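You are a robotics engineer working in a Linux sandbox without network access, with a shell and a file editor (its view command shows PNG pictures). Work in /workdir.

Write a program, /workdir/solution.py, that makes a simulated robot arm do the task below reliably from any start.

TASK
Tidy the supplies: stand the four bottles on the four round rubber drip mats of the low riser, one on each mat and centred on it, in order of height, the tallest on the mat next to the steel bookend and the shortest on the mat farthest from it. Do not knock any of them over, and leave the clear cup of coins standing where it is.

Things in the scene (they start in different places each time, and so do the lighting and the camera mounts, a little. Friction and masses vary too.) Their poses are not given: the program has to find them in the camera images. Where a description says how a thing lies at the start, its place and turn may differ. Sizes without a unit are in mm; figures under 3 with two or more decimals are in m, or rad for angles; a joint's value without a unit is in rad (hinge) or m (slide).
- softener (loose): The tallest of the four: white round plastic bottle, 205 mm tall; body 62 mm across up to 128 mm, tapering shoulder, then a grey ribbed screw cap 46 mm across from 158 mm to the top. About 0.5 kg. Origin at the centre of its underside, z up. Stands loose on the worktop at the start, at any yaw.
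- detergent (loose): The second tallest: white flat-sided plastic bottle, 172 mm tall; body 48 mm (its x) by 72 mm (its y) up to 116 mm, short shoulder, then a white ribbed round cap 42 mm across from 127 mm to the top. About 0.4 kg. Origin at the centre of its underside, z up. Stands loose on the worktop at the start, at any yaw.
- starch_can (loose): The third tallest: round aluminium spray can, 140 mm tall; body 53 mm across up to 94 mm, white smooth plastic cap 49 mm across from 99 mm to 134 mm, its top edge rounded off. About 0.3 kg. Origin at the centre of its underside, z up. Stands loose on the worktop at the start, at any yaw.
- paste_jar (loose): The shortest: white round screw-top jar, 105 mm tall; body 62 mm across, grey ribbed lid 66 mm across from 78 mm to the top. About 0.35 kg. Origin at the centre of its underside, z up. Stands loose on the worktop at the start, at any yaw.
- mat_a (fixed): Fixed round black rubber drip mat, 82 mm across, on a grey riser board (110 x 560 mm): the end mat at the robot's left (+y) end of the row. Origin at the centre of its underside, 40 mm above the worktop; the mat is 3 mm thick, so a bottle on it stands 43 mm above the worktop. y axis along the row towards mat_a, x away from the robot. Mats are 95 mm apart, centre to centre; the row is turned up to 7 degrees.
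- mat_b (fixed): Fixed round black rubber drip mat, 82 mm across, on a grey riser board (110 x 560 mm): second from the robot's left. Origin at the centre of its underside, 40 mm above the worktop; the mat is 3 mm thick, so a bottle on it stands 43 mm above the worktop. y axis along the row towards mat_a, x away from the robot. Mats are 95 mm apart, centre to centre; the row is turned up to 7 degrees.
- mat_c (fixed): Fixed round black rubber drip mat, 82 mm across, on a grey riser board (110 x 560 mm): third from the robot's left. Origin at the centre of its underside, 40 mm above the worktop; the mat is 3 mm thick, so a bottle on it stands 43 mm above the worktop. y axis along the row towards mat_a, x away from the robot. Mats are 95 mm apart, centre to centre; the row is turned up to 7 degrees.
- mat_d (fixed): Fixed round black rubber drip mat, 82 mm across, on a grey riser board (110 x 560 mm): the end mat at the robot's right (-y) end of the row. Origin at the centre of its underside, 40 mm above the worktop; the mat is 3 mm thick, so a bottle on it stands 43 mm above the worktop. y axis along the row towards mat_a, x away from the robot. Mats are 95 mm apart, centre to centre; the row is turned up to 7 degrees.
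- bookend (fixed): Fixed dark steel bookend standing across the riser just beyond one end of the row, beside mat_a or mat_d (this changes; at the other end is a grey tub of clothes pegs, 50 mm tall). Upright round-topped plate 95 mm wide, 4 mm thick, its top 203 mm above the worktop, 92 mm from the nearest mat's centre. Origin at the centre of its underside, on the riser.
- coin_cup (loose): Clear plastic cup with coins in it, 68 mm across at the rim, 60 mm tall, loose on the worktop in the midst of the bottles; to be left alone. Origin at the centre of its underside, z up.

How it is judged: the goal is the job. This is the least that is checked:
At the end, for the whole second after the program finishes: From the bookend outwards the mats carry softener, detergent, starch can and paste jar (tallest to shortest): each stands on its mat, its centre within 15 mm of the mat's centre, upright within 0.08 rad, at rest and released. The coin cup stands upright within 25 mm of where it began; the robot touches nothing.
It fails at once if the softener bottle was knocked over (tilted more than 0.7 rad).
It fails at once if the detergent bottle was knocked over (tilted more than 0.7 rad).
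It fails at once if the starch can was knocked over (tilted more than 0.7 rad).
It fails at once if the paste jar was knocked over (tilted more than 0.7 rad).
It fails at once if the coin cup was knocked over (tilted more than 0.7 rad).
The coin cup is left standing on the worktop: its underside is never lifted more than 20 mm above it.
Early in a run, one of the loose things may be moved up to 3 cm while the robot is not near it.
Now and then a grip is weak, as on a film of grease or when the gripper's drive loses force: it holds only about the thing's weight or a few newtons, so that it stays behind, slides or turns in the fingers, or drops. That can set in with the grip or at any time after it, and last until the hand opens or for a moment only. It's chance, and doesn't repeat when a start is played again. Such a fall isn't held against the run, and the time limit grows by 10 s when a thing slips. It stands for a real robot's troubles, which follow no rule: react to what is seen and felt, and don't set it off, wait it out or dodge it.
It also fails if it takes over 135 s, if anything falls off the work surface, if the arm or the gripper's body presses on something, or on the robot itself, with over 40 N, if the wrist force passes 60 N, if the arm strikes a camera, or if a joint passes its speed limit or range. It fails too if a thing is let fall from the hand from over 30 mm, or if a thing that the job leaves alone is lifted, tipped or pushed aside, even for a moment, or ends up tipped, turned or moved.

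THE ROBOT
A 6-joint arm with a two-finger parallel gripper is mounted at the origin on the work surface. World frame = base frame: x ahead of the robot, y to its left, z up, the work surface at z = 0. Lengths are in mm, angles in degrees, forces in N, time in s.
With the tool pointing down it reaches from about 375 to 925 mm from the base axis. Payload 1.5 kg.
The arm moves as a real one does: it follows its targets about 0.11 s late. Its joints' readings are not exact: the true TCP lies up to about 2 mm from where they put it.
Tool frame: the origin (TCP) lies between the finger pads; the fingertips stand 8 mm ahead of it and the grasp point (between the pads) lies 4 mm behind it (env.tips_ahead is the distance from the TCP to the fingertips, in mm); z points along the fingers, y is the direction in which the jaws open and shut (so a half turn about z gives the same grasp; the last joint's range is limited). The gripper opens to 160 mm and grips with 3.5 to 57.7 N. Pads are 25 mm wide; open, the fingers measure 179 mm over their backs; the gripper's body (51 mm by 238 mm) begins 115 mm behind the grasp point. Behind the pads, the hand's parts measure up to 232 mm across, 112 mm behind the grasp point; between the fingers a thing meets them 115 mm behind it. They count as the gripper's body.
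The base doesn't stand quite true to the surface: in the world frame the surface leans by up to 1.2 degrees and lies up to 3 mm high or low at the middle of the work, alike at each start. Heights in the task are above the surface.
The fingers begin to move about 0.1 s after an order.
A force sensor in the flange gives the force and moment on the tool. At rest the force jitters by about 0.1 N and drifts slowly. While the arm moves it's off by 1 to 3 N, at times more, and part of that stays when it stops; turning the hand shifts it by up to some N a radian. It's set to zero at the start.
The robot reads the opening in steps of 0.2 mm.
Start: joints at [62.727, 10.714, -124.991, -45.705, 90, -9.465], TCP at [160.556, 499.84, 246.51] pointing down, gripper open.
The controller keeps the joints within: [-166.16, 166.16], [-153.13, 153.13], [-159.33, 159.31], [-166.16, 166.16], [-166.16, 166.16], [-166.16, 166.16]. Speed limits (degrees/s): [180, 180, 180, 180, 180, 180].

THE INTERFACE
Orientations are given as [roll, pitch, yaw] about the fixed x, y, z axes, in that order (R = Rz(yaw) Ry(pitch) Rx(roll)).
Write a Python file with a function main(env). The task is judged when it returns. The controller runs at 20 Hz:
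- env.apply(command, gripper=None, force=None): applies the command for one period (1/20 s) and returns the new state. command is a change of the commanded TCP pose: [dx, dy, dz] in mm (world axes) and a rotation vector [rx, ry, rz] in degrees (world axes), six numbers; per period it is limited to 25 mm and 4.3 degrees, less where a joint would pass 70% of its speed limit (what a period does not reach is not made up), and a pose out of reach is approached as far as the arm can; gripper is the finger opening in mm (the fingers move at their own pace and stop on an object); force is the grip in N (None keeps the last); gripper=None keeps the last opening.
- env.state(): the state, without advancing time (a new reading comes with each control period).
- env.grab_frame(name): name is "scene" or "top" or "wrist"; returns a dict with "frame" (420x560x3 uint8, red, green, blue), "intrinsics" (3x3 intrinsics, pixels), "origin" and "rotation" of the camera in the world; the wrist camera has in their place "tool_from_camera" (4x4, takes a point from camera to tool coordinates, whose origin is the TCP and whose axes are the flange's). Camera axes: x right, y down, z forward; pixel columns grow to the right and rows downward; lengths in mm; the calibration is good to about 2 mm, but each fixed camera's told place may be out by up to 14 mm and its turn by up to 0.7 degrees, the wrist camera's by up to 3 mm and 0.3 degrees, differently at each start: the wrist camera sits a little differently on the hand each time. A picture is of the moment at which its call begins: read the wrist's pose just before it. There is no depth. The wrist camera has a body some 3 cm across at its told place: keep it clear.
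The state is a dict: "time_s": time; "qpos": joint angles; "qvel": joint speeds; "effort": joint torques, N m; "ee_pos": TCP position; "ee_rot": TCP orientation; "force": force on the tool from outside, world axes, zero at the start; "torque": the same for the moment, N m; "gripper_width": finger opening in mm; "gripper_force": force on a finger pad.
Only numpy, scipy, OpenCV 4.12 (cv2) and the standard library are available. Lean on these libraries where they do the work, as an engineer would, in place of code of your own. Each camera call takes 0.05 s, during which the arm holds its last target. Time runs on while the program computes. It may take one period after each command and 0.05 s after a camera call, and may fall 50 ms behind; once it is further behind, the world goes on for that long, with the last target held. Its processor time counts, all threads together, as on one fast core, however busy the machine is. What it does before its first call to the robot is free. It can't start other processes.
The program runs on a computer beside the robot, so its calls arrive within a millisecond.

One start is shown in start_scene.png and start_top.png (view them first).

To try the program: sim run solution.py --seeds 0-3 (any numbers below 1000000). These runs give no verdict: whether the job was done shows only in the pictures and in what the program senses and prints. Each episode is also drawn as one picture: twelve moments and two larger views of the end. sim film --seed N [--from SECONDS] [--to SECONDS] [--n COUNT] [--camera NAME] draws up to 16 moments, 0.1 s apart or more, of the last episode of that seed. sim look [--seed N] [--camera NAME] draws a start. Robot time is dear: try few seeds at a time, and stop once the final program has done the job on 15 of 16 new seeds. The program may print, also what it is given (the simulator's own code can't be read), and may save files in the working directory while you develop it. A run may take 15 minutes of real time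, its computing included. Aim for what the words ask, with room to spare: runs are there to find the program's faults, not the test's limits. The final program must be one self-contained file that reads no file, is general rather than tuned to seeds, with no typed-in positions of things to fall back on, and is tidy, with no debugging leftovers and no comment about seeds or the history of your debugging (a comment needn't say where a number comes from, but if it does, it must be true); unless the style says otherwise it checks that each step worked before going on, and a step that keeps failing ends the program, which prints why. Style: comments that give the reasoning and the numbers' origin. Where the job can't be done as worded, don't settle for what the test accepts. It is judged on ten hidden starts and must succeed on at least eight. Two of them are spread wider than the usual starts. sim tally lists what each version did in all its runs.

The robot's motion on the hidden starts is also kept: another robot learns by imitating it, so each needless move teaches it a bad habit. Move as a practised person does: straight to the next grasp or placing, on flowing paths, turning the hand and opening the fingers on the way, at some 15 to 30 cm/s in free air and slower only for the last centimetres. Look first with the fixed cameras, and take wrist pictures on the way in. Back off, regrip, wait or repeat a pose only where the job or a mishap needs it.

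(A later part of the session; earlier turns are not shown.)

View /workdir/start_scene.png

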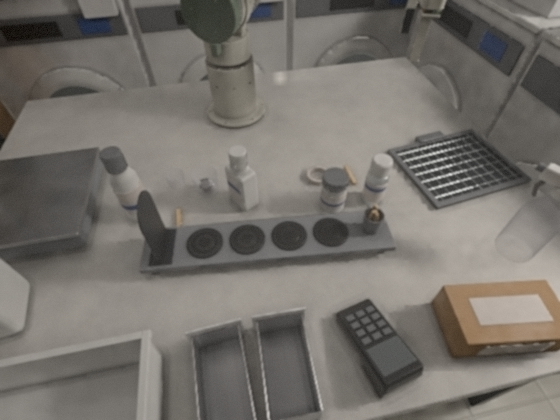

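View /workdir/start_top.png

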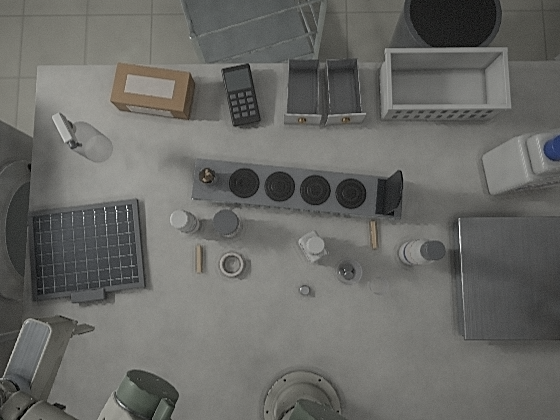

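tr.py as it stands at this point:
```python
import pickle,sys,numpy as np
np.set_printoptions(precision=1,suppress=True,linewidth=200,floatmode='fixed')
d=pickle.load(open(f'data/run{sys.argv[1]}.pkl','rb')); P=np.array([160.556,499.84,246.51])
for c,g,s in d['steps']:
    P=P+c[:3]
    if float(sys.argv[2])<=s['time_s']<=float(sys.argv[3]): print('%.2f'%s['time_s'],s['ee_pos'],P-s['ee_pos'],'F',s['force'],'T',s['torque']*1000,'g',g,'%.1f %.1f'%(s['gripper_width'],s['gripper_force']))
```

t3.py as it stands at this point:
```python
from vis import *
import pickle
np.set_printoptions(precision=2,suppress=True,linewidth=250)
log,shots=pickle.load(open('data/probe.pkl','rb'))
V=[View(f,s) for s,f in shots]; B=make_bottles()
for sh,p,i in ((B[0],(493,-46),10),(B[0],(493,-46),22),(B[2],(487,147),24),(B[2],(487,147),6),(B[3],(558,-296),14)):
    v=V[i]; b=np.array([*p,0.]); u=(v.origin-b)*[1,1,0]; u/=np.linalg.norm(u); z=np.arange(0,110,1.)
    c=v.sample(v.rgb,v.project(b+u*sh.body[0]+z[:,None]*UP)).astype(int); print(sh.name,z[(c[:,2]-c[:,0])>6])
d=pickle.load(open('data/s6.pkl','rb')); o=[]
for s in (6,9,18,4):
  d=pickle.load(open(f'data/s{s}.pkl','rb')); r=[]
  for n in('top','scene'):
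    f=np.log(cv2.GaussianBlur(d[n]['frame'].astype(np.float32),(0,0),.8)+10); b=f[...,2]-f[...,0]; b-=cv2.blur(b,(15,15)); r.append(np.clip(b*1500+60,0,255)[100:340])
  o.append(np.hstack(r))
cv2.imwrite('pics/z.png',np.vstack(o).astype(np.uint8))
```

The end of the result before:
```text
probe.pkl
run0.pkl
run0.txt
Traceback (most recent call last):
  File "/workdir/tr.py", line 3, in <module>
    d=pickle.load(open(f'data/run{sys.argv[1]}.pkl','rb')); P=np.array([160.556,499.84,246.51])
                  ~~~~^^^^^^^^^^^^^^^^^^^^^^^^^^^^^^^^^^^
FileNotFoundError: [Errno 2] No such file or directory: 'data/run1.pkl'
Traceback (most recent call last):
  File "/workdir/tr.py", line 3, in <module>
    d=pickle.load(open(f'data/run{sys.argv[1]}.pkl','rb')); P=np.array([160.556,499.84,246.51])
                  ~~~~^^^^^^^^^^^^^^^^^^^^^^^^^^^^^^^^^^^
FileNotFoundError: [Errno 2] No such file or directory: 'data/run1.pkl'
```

```bash
cd /workdir; mv data/run0.pkl data/run1.pkl; mv data/run0.txt data/run1.txt; python3 tr.py 1 3.3 7; python3 tr.py 1 9.3 12.3
cat > sh.py <<'E'
import pickle,sys,numpy as np,cv2
d=pickle.load(open(f'data/run{sys.argv[1]}.pkl','rb'))
im=[]
for n,s,f in d['shots']:
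    if float(sys.argv[2])<=s['time_s']<=float(sys.argv[3]):
        a=f['frame'][:,:,::-1].copy(); cv2.putText(a,'%.2f %s'%(s['time_s'],np.round(s['ee_pos'])),(5,410),0,.6,(0,255,255),2); im.append(a)
im=im[:12]
while len(im)%3: im.append(im[0]*0)
cv2.imwrite('pics/z.png',np.vstack([np.hstack(im[i:i+3]) for i in range(0,len(im),3)]))
E
python3 sh.py 1 2.5 7; sim film --seed 1 --from 3.0 --to 4.8 --n 12 --camera scene
```

View /workdir/pics/z.png

```text
3.34 [460.0  36.8 261.1] [ 17.4 -23.1  -0.9] F [-1.1  0.3 -1.1] T [-20.0  10.9  23.3] g 90 90.1 0.0
3.39 [467.8  25.2 261.1] [ 15.8 -21.0  -3.6] F [ 0.6 -0.6  0.4] T [-47.7 -17.6   7.1] g 90 90.1 0.0
3.44 [475.1  14.1 260.2] [ 15.4 -20.6  -9.2] F [ 0.4 -1.0  2.3] T [-88.4  -4.5   3.6] g 90 90.1 0.0
3.54 [487.2  -5.1 253.2] [  8.1  -9.6 -11.5] F [ 1.5 -3.8 -1.6] T [-367.8 -235.0  -12.7] g 90 90.1 0.0
3.59 [489.5  -8.8 248.6] [  7.9 -10.0 -14.8] F [-2.0  2.3 -1.0] T [136.4 201.3   5.1] g 90 90.1 0.0
3.64 [494.5 -14.5 243.6] [  4.1  -6.7 -19.6] F [2.2 0.0 0.5] T [ -22.8 -130.6   -3.6] g 90 90.1 0.0
3.69 [497.4 -19.8 235.8] [  1.4  -2.5 -23.7] F [-0.1 -2.6  0.2] T [-235.8  -43.9    6.3] g 90 90.1 0.0
3.74 [499.0 -21.7 226.1] [  0.0  -1.2 -25.3] F [1.6 0.7 1.5] T [ -7.1 -59.3  -1.5] g 90 90.1 0.0
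3.79 [499.2 -23.5 214.5] [ -0.0   0.1 -23.1] F [ 1.6 -0.7  1.0] T [-123.0  -53.4   -6.8] g 90 90.1 0.0
3.84 [498.0 -23.7 202.2] [  1.2  -0.1 -21.0] F [-0.2  0.8 -1.0] T [ 0.2  4.9 -0.9] g 90 90.1 0.0
3.94 [495.8 -24.3 181.8] [ 3.8 -0.3 -6.1] F [-0.2 -0.6 -4.9] T [-34.6 -62.0   0.1] g 90 90.1 0.0
3.99 [495.0 -24.1 176.9] [ 5.0 -1.0 -2.6] F [-2.7  0.4 -2.0] T [ -5.0 154.3  -7.5] g 90 90.1 0.0
4.04 [497.3 -24.7 175.0] [ 3.0 -0.9 -1.0] F [0.8 1.6 0.1] T [  32.5 -110.3   13.2] g 90 90.1 0.0
4.09 [497.9 -25.7 173.4] [ 2.7 -0.3  0.6] F [ 0.0  0.1 -1.5] T [-98.9   5.4   4.6] g 90 90.1 0.0
4.14 [498.4 -25.7 173.1] [ 2.3 -0.6  0.9] F [ 0.2  1.2 -0.5] T [13.8 11.3 -1.3] g 90 90.1 0.0
4.19 [499.2 -26.2 173.7] [ 1.7 -0.3  0.3] F [-0.4 -0.3 -0.3] T [-51.0  18.3 -12.3] g 90 90.1 0.0
4.24 [500.2 -26.5 174.4] [ 0.9 -0.2 -0.4] F [ 0.2  0.4 -0.1] T [-32.6  -7.1   0.1] g 90 90.1 0.0
4.29 [500.7 -26.8 174.8] [ 0.4 -0.1 -0.8] F [-0.2  0.6 -0.0] T [-22.2 -12.9   2.3] g 90 90.1 0.0
4.34 [501.0 -26.9 174.9] [ 0.2 -0.1 -0.9] F [-0.4  0.4 -0.3] T [-37.9   5.3   2.9] g 90 90.1 0.0
4.39 [501.2 -27.0 175.0] [ 0.0 -0.1 -1.0] F [-0.7  0.5 -0.2] T [-26.3  -0.3  21.7] g 90 90.1 0.0
4.44 [501.3 -27.1 174.8] [-0.0 -0.0 -0.8] F [-0.5  0.2 -0.3] T [-30.7   7.3   0.8] g 0 90.1 0.0
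4.49 [501.3 -27.1 174.6] [-0.0  0.0 -0.6] F [-0.5  0.4 -0.5] T [-25.8   9.3  15.6] g 0 90.1 0.0
4.54 [501.3 -27.1 174.5] [-0.0  0.0 -0.5] F [-0.6  0.2 -0.5] T [-16.5  30.5  17.0] g 0 85.5 0.0
4.59 [501.2 -27.1 174.3] [ 0.0 -0.0 -0.3] F [-0.5  0.3 -0.6] T [-18.9  32.6  -2.6] g 0 77.4 0.0
4.64 [501.2 -27.1 174.2] [ 0.1 -0.0 -0.2] F [-0.5  0.1 -0.1] T [-18.0  30.8   0.3] g 0 67.9 0.0
4.69 [501.2 -27.1 174.1] [ 0.1 -0.0 -0.1] F [-0.6  0.1 -0.3] T [-9.1 26.6 18.9] g 0 58.0 0.0
4.74 [501.2 -27.1 174.1] [ 0.1 -0.0 -0.1] F [-0.2  0.1 -0.3] T [-32.0  17.6  10.2] g 0 48.1 0.0
4.79 [501.2 -27.1 174.1] [ 0.0  0.0 -0.1] F [ 0.4 -0.1 -1.6] T [-173.4 -404.7   37.9] g 0 40.4 23.7
4.84 [501.3 -27.2 174.1] [-0.0  0.1  1.3] F [ 0.3 -0.1 -1.1] T [-126.4 -266.3    3.3] g 0 40.4 23.6
4.89 [501.2 -27.1 174.1] [0.0 0.0 3.9] F [ 1.0  0.1 -2.6] T [-149.2 -516.6    5.3] g 0 40.4 23.6
4.94 [500.4 -27.0 174.2] [ 0.9 -0.1  8.8] F [ 1.9 -0.6 -5.4] T [-100.7 -381.1    7.2] g 0 40.4 23.6
4.99 [498.2 -26.3 175.0] [ 3.1 -0.8 15.0] F [-0.4 -0.4 -8.0] T [109.7  21.3 -16.6] g 0 40.2 23.6
5.04 [496.7 -25.8 178.5] [ 4.6 -1.3 20.5] F [-1.4  1.2 -9.0] T [224.9 139.9 -11.1] g 0 40.2 23.6
5.09 [496.8 -25.9 185.4] [ 4.5 -1.2 24.3] F [-0.4  0.6 -7.9] T [110.1 -33.0  -1.3] g 0 40.2 23.6
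5.14 [497.4 -26.1 194.8] [ 4.3 -1.0 25.9] F [ 0.9 -0.5 -7.1] T [ 13.5 -99.7  20.5] g 0 40.2 23.5
5.19 [498.1 -26.2 205.7] [ 5.5 -0.9 24.2] F [-0.0 -0.3 -5.9] T [ 37.0  15.0 -19.4] g 0 40.2 23.5
5.24 [499.6 -26.3 217.2] [ 7.8 -0.9 20.2] F [-0.9  1.6 -6.9] T [141.6 117.8  12.7] g 0 40.2 23.6
5.29 [502.4 -26.9 227.9] [10.5 -0.4 15.7] F [-1.9 -0.8 -4.7] T [ 86.9  94.7 -10.8] g 0 40.2 23.6
5.34 [506.5 -27.4 236.6] [14.0  0.0 12.0] F [-1.8 -1.0 -4.5] T [-3.9 99.9 -0.6] g 0 40.2 23.5
5.39 [511.9 -27.6 243.1] [18.3  0.1  9.1] F [-2.3 -0.4 -5.7] T [ 11.3 171.3   3.0] g 0 40.2 23.5
5.44 [519.0 -27.6 248.0] [27.4 -0.2  7.3] F [-1.7  0.1 -5.4] T [ 95.3 229.7  -2.8] g 0 40.2 23.6
5.54 [541.0 -28.2 254.8] [21.8  0.1  1.3] F [ 6.6  0.1 -4.5] T [  48.5 -994.1   39.8] g 0 40.4 23.7
5.59 [549.4 -28.9 256.5] [24.4  0.6 -0.3] F [-3.5 -0.1 -3.6] T [  6.0 377.4  -4.6] g 0 40.2 23.5
5.64 [559.6 -28.1 255.4] [25.2 -0.3  0.6] F [ 1.0  1.4 -6.4] T [ -1.6 -18.4   6.1] g 0 40.2 23.5
5.69 [570.2 -28.8 254.1] [25.6  0.2  1.1] F [-1.1 -1.1 -7.7] T [103.2  37.1  -9.1] g 0 40.2 23.6
5.74 [581.7 -28.6 253.6] [24.9 -0.2 -0.2] F [-0.4  1.4 -6.0] T [118.1 -77.9   8.3] g 0 40.2 23.6
5.79 [593.1 -29.1 253.0] [23.2  0.2 -2.4] F [-0.0  0.5 -5.9] T [  72.4 -117.5    3.3] g 0 40.2 23.6
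5.84 [604.2 -29.5 251.5] [19.5  0.5 -4.7] F [ 0.9 -0.1 -4.8] T [   3.6 -199.4   31.8] g 0 40.2 23.6
5.89 [614.1 -29.7 248.9] [16.6  0.5 -9.9] F [ 1.1  0.4 -5.5] T [  37.5 -348.7   13.9] g 0 40.4 23.6
5.99 [627.4 -29.8 238.7] [ 5.1  0.6 -8.2] F [ 4.0 -0.7 -6.2] T [   32.8 -1018.4    42.0] g 0 40.4 23.7
6.04 [628.1 -29.9 233.1] [ 4.4  0.7 -5.7] F [-1.0 -0.8 -6.0] T [155.2 268.3 -29.9] g 0 40.2 23.6
6.09 [629.6 -29.5 228.5] [ 2.8  0.3 -3.0] F [ 1.9  0.8 -6.2] T [ -40.2 -356.2   10.5] g 0 40.2 23.5
6.14 [629.8 -29.5 224.7] [ 2.7  0.3 -0.7] F [ 0.3  0.3 -7.2] T [ 124.5 -145.9   12.4] g 0 40.2 23.6
6.19 [629.6 -29.2 222.5] [ 2.9 -0.1 -0.0] F [-0.6  0.7 -7.4] T [112.9  45.2   3.1] g 0 40.2 23.6
6.24 [630.2 -29.1 222.0] [ 2.3 -0.1 -0.9] F [-0.8  0.6 -6.1] T [101.5  55.5  12.4] g 0 40.2 23.6
6.29 [631.5 -29.3 222.2] [ 1.0  0.1 -2.7] F [-0.1  0.3 -5.8] T [ 69.1 -87.5   9.2] g 0 40.2 23.6
6.34 [632.6 -29.4 222.2] [-0.2  0.2 -4.2] F [-0.3  0.3 -5.4] T [  46.4 -165.1   13.5] g 0 40.2 23.6
6.39 [633.0 -29.4 221.2] [-0.6  0.2 -4.6] F [-0.2  0.4 -4.8] T [  51.0 -124.9   25.6] g 0 40.2 23.6
6.44 [632.8 -29.3 219.3] [-0.3  0.1 -4.3] F [-2.3  1.0 -0.5] T [182.0 411.2  -4.6] g 0 40.2 23.7
6.49 [633.9 -29.1 219.4] [-1.5 -0.1 -0.1] F [-4.0  1.1  7.1] T [ 446.5 1683.3 -101.8] g 76 40.2 23.6
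6.54 [634.1 -29.0 219.4] [-1.6 -0.2 -0.0] F [-3.2  2.0  6.7] T [ 459.1 1457.0  -98.2] g 76 40.2 23.7
6.59 [633.3 -29.4 219.2] [-0.9  0.2  0.1] F [ 0.0  0.1 -1.2] T [ 35.3  77.4 -12.8] g 76 44.5 0.2
6.64 [633.2 -29.6 219.8] [-0.7  0.3 -0.5] F [ 0.1 -0.1  0.0] T [-45.3  10.4   0.1] g 76 52.9 0.0
6.69 [633.5 -29.4 220.4] [-1.1  0.1 -1.1] F [0.2 0.5 1.1] T [  1.5 -35.9  12.7] g 76 62.2 0.0
6.74 [633.3 -29.5 220.2] [-0.9  0.2  1.4] F [ 0.3 -0.2  0.6] T [-26.2   1.6   0.5] g 76 70.7 0.0
6.84 [632.1 -29.2 220.4] [ 0.4 -0.0  8.0] F [-0.1  0.8 -1.3] T [-4.8 24.9  0.3] g 76 75.4 0.0
6.89 [631.6 -29.1 221.9] [ 0.9 -0.2 13.4] F [ 0.8 -0.0 -1.6] T [-19.2 -58.3  -5.1] g 76 75.8 0.0
6.94 [630.3 -29.1 225.6] [ 2.1 -0.1 18.7] F [-0.5  0.5 -2.6] T [-49.9  62.1   3.0] g 76 75.8 0.0
6.99 [630.6 -28.9 233.0] [ 1.5  0.3 21.3] F [ 0.3  0.2 -2.1] T [ 13.3  -3.3 -13.8] g 76 76.0 0.0
9.34 [438.6 315.9 144.2] [-0.3 -1.1 -1.2] F [-0.5  0.1 -0.2] T [-56.1  38.2   8.4] g 0 64.0 0.0
9.39 [438.4 315.9 144.1] [-0.2 -1.1 -1.1] F [-0.4  0.5 -0.2] T [-10.2  18.8   4.6] g 0 54.1 0.0
9.44 [438.4 315.8 144.1] [-0.1 -1.0 -1.1] F [-0.0  2.2 -0.9] T [ 138.5 -487.9   -1.7] g 0 44.0 1.6
9.49 [438.5 315.7 144.1] [-0.3 -0.9 -1.1] F [-0.5 -0.2  0.8] T [-110.7  297.3    9.7] g 0 39.6 24.8
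9.54 [438.4 315.7 144.2] [-0.2 -0.9  0.2] F [ 0.3  0.4 -0.5] T [-25.6  47.2   4.7] g 0 39.6 24.8
9.59 [438.5 315.6 144.2] [-0.2 -0.7  2.8] F [ 0.7  0.9 -0.0] T [102.5 -66.0  30.3] g 0 39.6 24.8
9.64 [437.6 314.8 144.2] [0.7 0.0 7.8] F [ 1.3  0.4 -3.6] T [  78.4 -206.3    5.2] g 0 39.6 24.9
9.69 [435.4 313.6 144.8] [ 2.9  1.2 14.2] F [ 0.6  0.5 -5.4] T [-33.6 129.5   1.6] g 0 39.6 24.8
9.74 [434.1 312.8 148.3] [ 4.1  2.1 19.7] F [-0.3 -0.7 -5.7] T [-132.2  151.0    0.7] g 0 39.6 24.8
9.79 [434.4 312.9 155.3] [ 3.8  1.9 23.4] F [-0.0 -1.0 -4.5] T [-24.9 -17.8   3.3] g 0 39.6 24.8
9.84 [435.0 313.2 164.7] [ 3.6  1.3 24.9] F [ 0.5 -0.2 -4.1] T [ 20.7 -23.6   4.5] g 0 39.6 24.8
9.89 [435.5 313.4 175.5] [ 4.6 -0.1 23.3] F [ 0.1 -0.3 -4.5] T [-30.1  48.4   7.0] g 0 39.6 24.8
9.94 [436.6 313.7 187.1] [ 6.4 -2.7 19.3] F [-0.8  0.4 -4.1] T [ 32.9 108.6  -5.5] g 0 39.6 24.8
9.99 [439.0 313.3 197.8] [ 8.6 -5.7 14.7] F [-0.9  1.5 -3.1] T [112.2 102.7   4.3] g 0 39.6 24.8
10.04 [442.3 311.4 206.5] [11.2 -8.5 11.0] F [ 0.5  0.8 -1.5] T [121.6  81.6   9.4] g 0 39.6 24.8
10.09 [446.4 308.0 213.0] [ 18.9 -14.4   9.6] F [-0.3  1.5 -2.6] T [ 88.1 138.1   4.6] g 0 39.6 24.8
10.19 [461.1 295.9 221.8] [ 17.1 -12.3   2.7] F [ 2.7 -0.9 -1.0] T [-320.1 -400.4  -14.0] g 0 39.6 24.9
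10.24 [467.6 291.6 224.3] [ 19.5 -14.4   0.5] F [-1.6  1.0 -0.7] T [-120.4  192.6   10.4] g 0 39.6 24.8
10.29 [474.9 286.3 224.7] [ 22.1 -14.0  -0.0] F [-0.2  2.6 -3.1] T [657.4 303.5  12.2] g 0 39.6 24.8
10.34 [485.3 277.4 224.8] [21.8 -9.5 -0.1] F [ 1.6 -3.4 -2.8] T [-479.5  -74.8   -8.8] g 0 39.6 24.9
10.39 [495.1 271.5 224.4] [22.1 -8.0  0.1] F [ 0.3 -1.7 -3.4] T [-341.5  -24.8    7.2] g 0 39.6 24.9
10.44 [504.6 267.9 223.9] [22.8 -8.5  0.6] F [-0.5  1.1 -2.2] T [207.3  38.4   0.3] g 0 39.6 24.8
10.49 [514.7 263.1 223.6] [22.8 -7.9  0.9] F [ 0.7 -0.6 -3.8] T [-89.2  -8.0  -0.1] g 0 39.6 24.9
10.54 [525.0 258.7 223.3] [27.8 -9.8  1.2] F [-0.5 -1.1 -4.7] T [-116.8  -29.9    7.3] g 0 39.6 24.9
10.64 [547.3 249.6 223.0] [20.6 -7.3  1.4] F [ 4.7 -1.4 -4.1] T [ -58.2 -720.3  -10.0] g 0 39.6 24.9
10.69 [554.8 245.9 223.0] [23.1 -8.3  1.4] F [-2.8 -2.4 -3.0] T [-451.9  301.6    6.9] g 0 39.6 24.8
10.74 [563.6 243.8 222.4] [ 24.0 -11.4   2.0] F [-1.1  4.0 -4.1] T [590.7 140.5   7.1] g 0 39.6 24.8
10.79 [574.4 237.6 222.1] [ 22.6 -10.8   2.3] F [-0.3  1.5 -4.1] T [ 18.6 -73.9   9.5] g 0 39.6 24.8
10.84 [585.1 231.3 222.4] [ 21.0 -10.7   2.0] F [-0.4 -0.3 -2.6] T [-369.0 -119.3   14.9] g 0 39.6 24.9
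10.89 [594.5 226.8 222.3] [ 20.1 -13.0   2.1] F [ 0.1  1.8 -3.7] T [236.5 -93.3   2.8] g 0 39.6 24.8
10.94 [603.4 220.8 222.1] [ 19.1 -14.8   2.2] F [ 0.4  2.5 -2.2] T [ 98.6 -31.1   8.4] g 0 39.6 24.8
10.99 [612.0 213.7 221.9] [ 20.5 -20.7   2.5] F [ 0.9  0.0 -3.1] T [ -4.7 -71.6   7.2] g 0 39.6 24.8
11.09 [628.1 195.8 221.7] [ 11.5 -17.6   2.7] F [ 2.1 -2.5 -3.2] T [-185.1 -507.5   13.8] g 0 39.6 24.9
11.14 [632.6 187.9 221.9] [  9.8 -20.4   2.6] F [ 0.2 -0.6 -3.9] T [-412.7   -8.6   13.7] g 0 39.6 24.9
11.19 [636.3 181.2 222.1] [  7.6 -24.5   2.4] F [-0.5  5.2 -2.8] T [748.6 -30.4  11.5] g 0 39.6 24.8
11.24 [640.1 168.9 222.3] [  4.2 -23.2   2.2] F [ 1.4  2.2 -2.9] T [  68.4 -220.3    8.4] g 0 39.6 24.9
11.29 [642.4 156.0 222.3] [  1.1 -21.2   2.2] F [ 1.4 -1.1 -3.0] T [-483.2 -181.0    9.6] g 0 39.6 24.9
11.34 [642.7 145.7 222.0] [ -0.8 -21.8   2.6] F [ 1.1  2.3 -3.5] T [  90.0 -180.0   -0.1] g 0 39.6 24.8
11.39 [641.8 135.3 221.8] [ -3.2 -21.8   2.5] F [ 1.3  0.5 -4.6] T [ 62.3 -84.8  -2.5] g 0 39.6 24.8
11.44 [640.1 124.1 221.9] [ -6.9 -26.1   1.1] F [ 0.9 -1.0 -4.2] T [ -93.1 -136.7   -2.6] g 0 39.6 24.8
11.54 [633.2 101.0 221.3] [ -5.2 -17.9  -1.9] F [-2.7 -3.7 -3.1] T [-450.0  226.2   -4.1] g 0 39.6 24.8
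11.59 [630.9  93.4 220.5] [ -5.5 -17.8  -4.7] F [ 0.1  0.4 -3.1] T [-325.6  -91.5   10.8] g 0 39.6 24.9
11.64 [628.1  86.6 219.1] [ -4.6 -16.3  -8.0] F [-0.6  2.5 -1.8] T [653.7  63.6  -4.7] g 0 39.6 24.8
11.69 [625.8  76.3 216.0] [ -3.5  -9.5 -10.8] F [-0.2 -1.8 -2.9] T [-416.9  -52.2    3.5] g 0 39.6 24.9
11.74 [623.2  69.1 211.2] [ -1.3  -3.3 -11.8] F [-0.2 -3.8 -2.6] T [-607.7  158.0    5.5] g 0 39.6 24.8
11.79 [621.8  66.6 205.8] [  0.1  -0.9 -10.3] F [ 0.2 -0.5 -2.6] T [-93.9   5.3  -4.5] g 0 39.6 24.8
11.84 [620.9  65.6 200.0] [ 1.1  0.2 -6.6] F [-0.1 -1.1 -2.3] T [-34.9 -20.2 -17.8] g 0 39.6 24.8
11.89 [619.9  65.0 194.8] [ 2.0  0.8 -2.9] F [-0.0  0.1 -4.0] T [-152.6   68.8    4.6] g 0 39.6 24.8
11.94 [620.2  65.0 192.2] [ 1.7  0.8 -1.8] F [-5.7 -3.8 11.1] T [-270.7 2042.8   22.6] g 0 39.6 24.7
11.99 [622.2  65.6 192.5] [-0.3  0.2 -0.3] F [ 2.1 -1.3 -1.1] T [-101.2 -496.0    6.5] g 72 39.6 24.9
12.04 [622.6  65.5 192.1] [-0.7  0.3  0.2] F [ 0.2 -0.2  0.2] T [ 73.6 244.8   6.6] g 72 39.6 24.9
12.09 [622.6  65.4 192.3] [-0.7  0.4 -0.1] F [ 0.2 -0.4 -0.8] T [-58.4  47.4   0.2] g 72 44.0 0.0
12.14 [622.9  65.7 192.8] [-1.0  0.0 -0.5] F [ 0.2  0.3 -0.1] T [ -3.3 -14.0  -8.1] g 72 52.1 0.0
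12.19 [622.7  65.5 192.8] [-0.8  0.3  1.8] F [ 0.1 -0.1  0.0] T [-78.6  -5.9 -12.4] g 72 61.6 0.0
12.29 [621.5  65.7 193.4] [0.4 0.1 7.9] F [-0.0  0.1  0.2] T [-26.4  34.3  -7.4] g 72 70.7 0.0
picture: /workdir/pics/part_0_1.png
```

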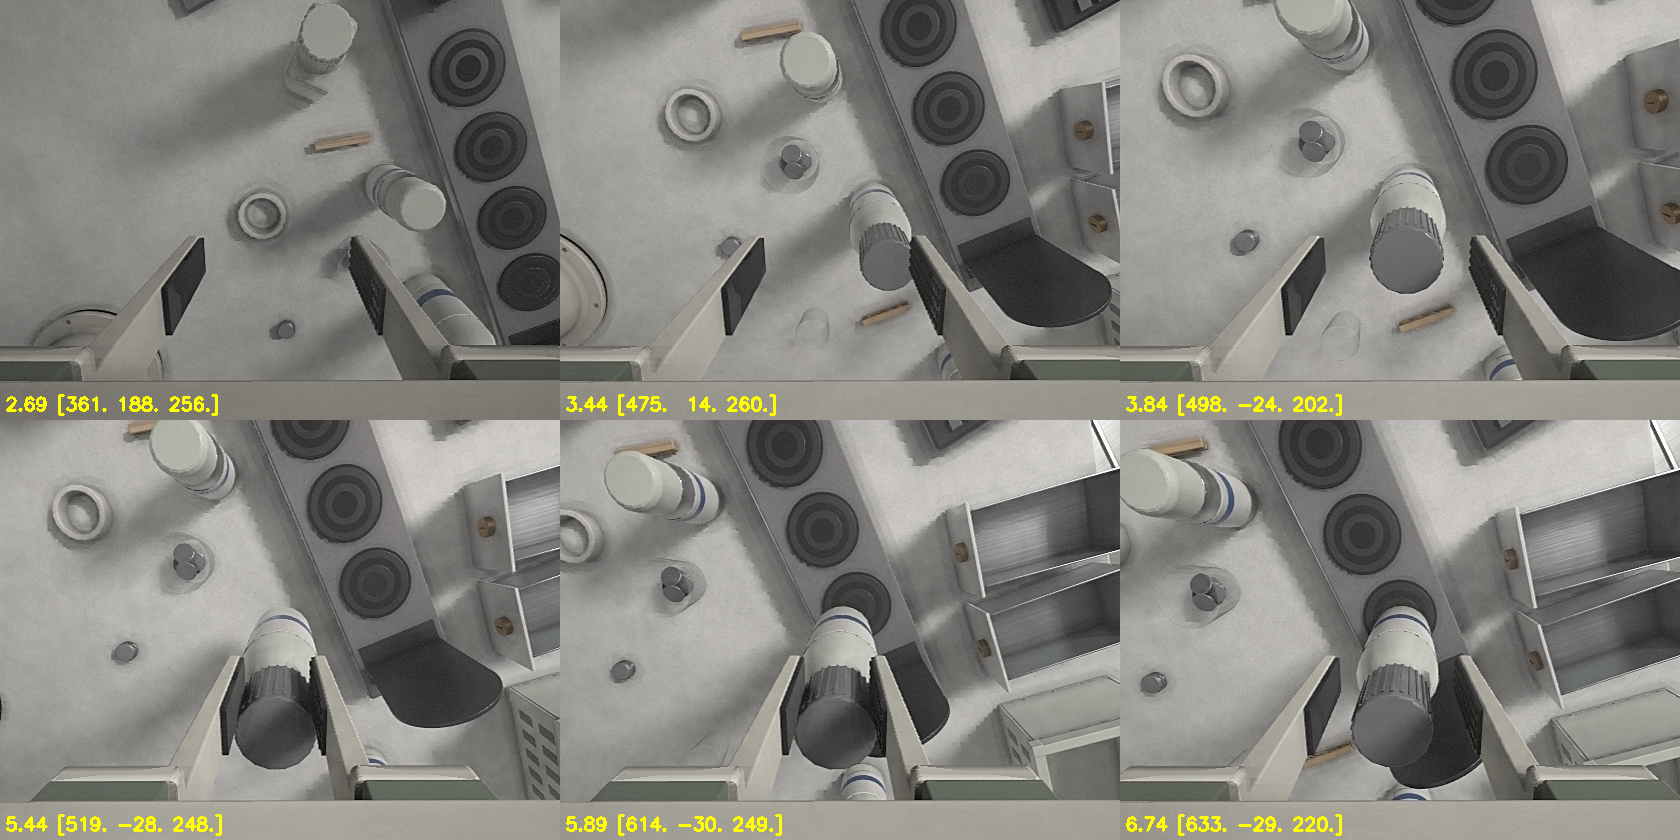

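```bash
cd /workdir; sim film --seed 1 --from 3.7 --to 4.8 --n 12 --camera wrist
```

```text
picture: /workdir/pics/part_1_1.png
```

View /workdir/pics/part_1_1.png

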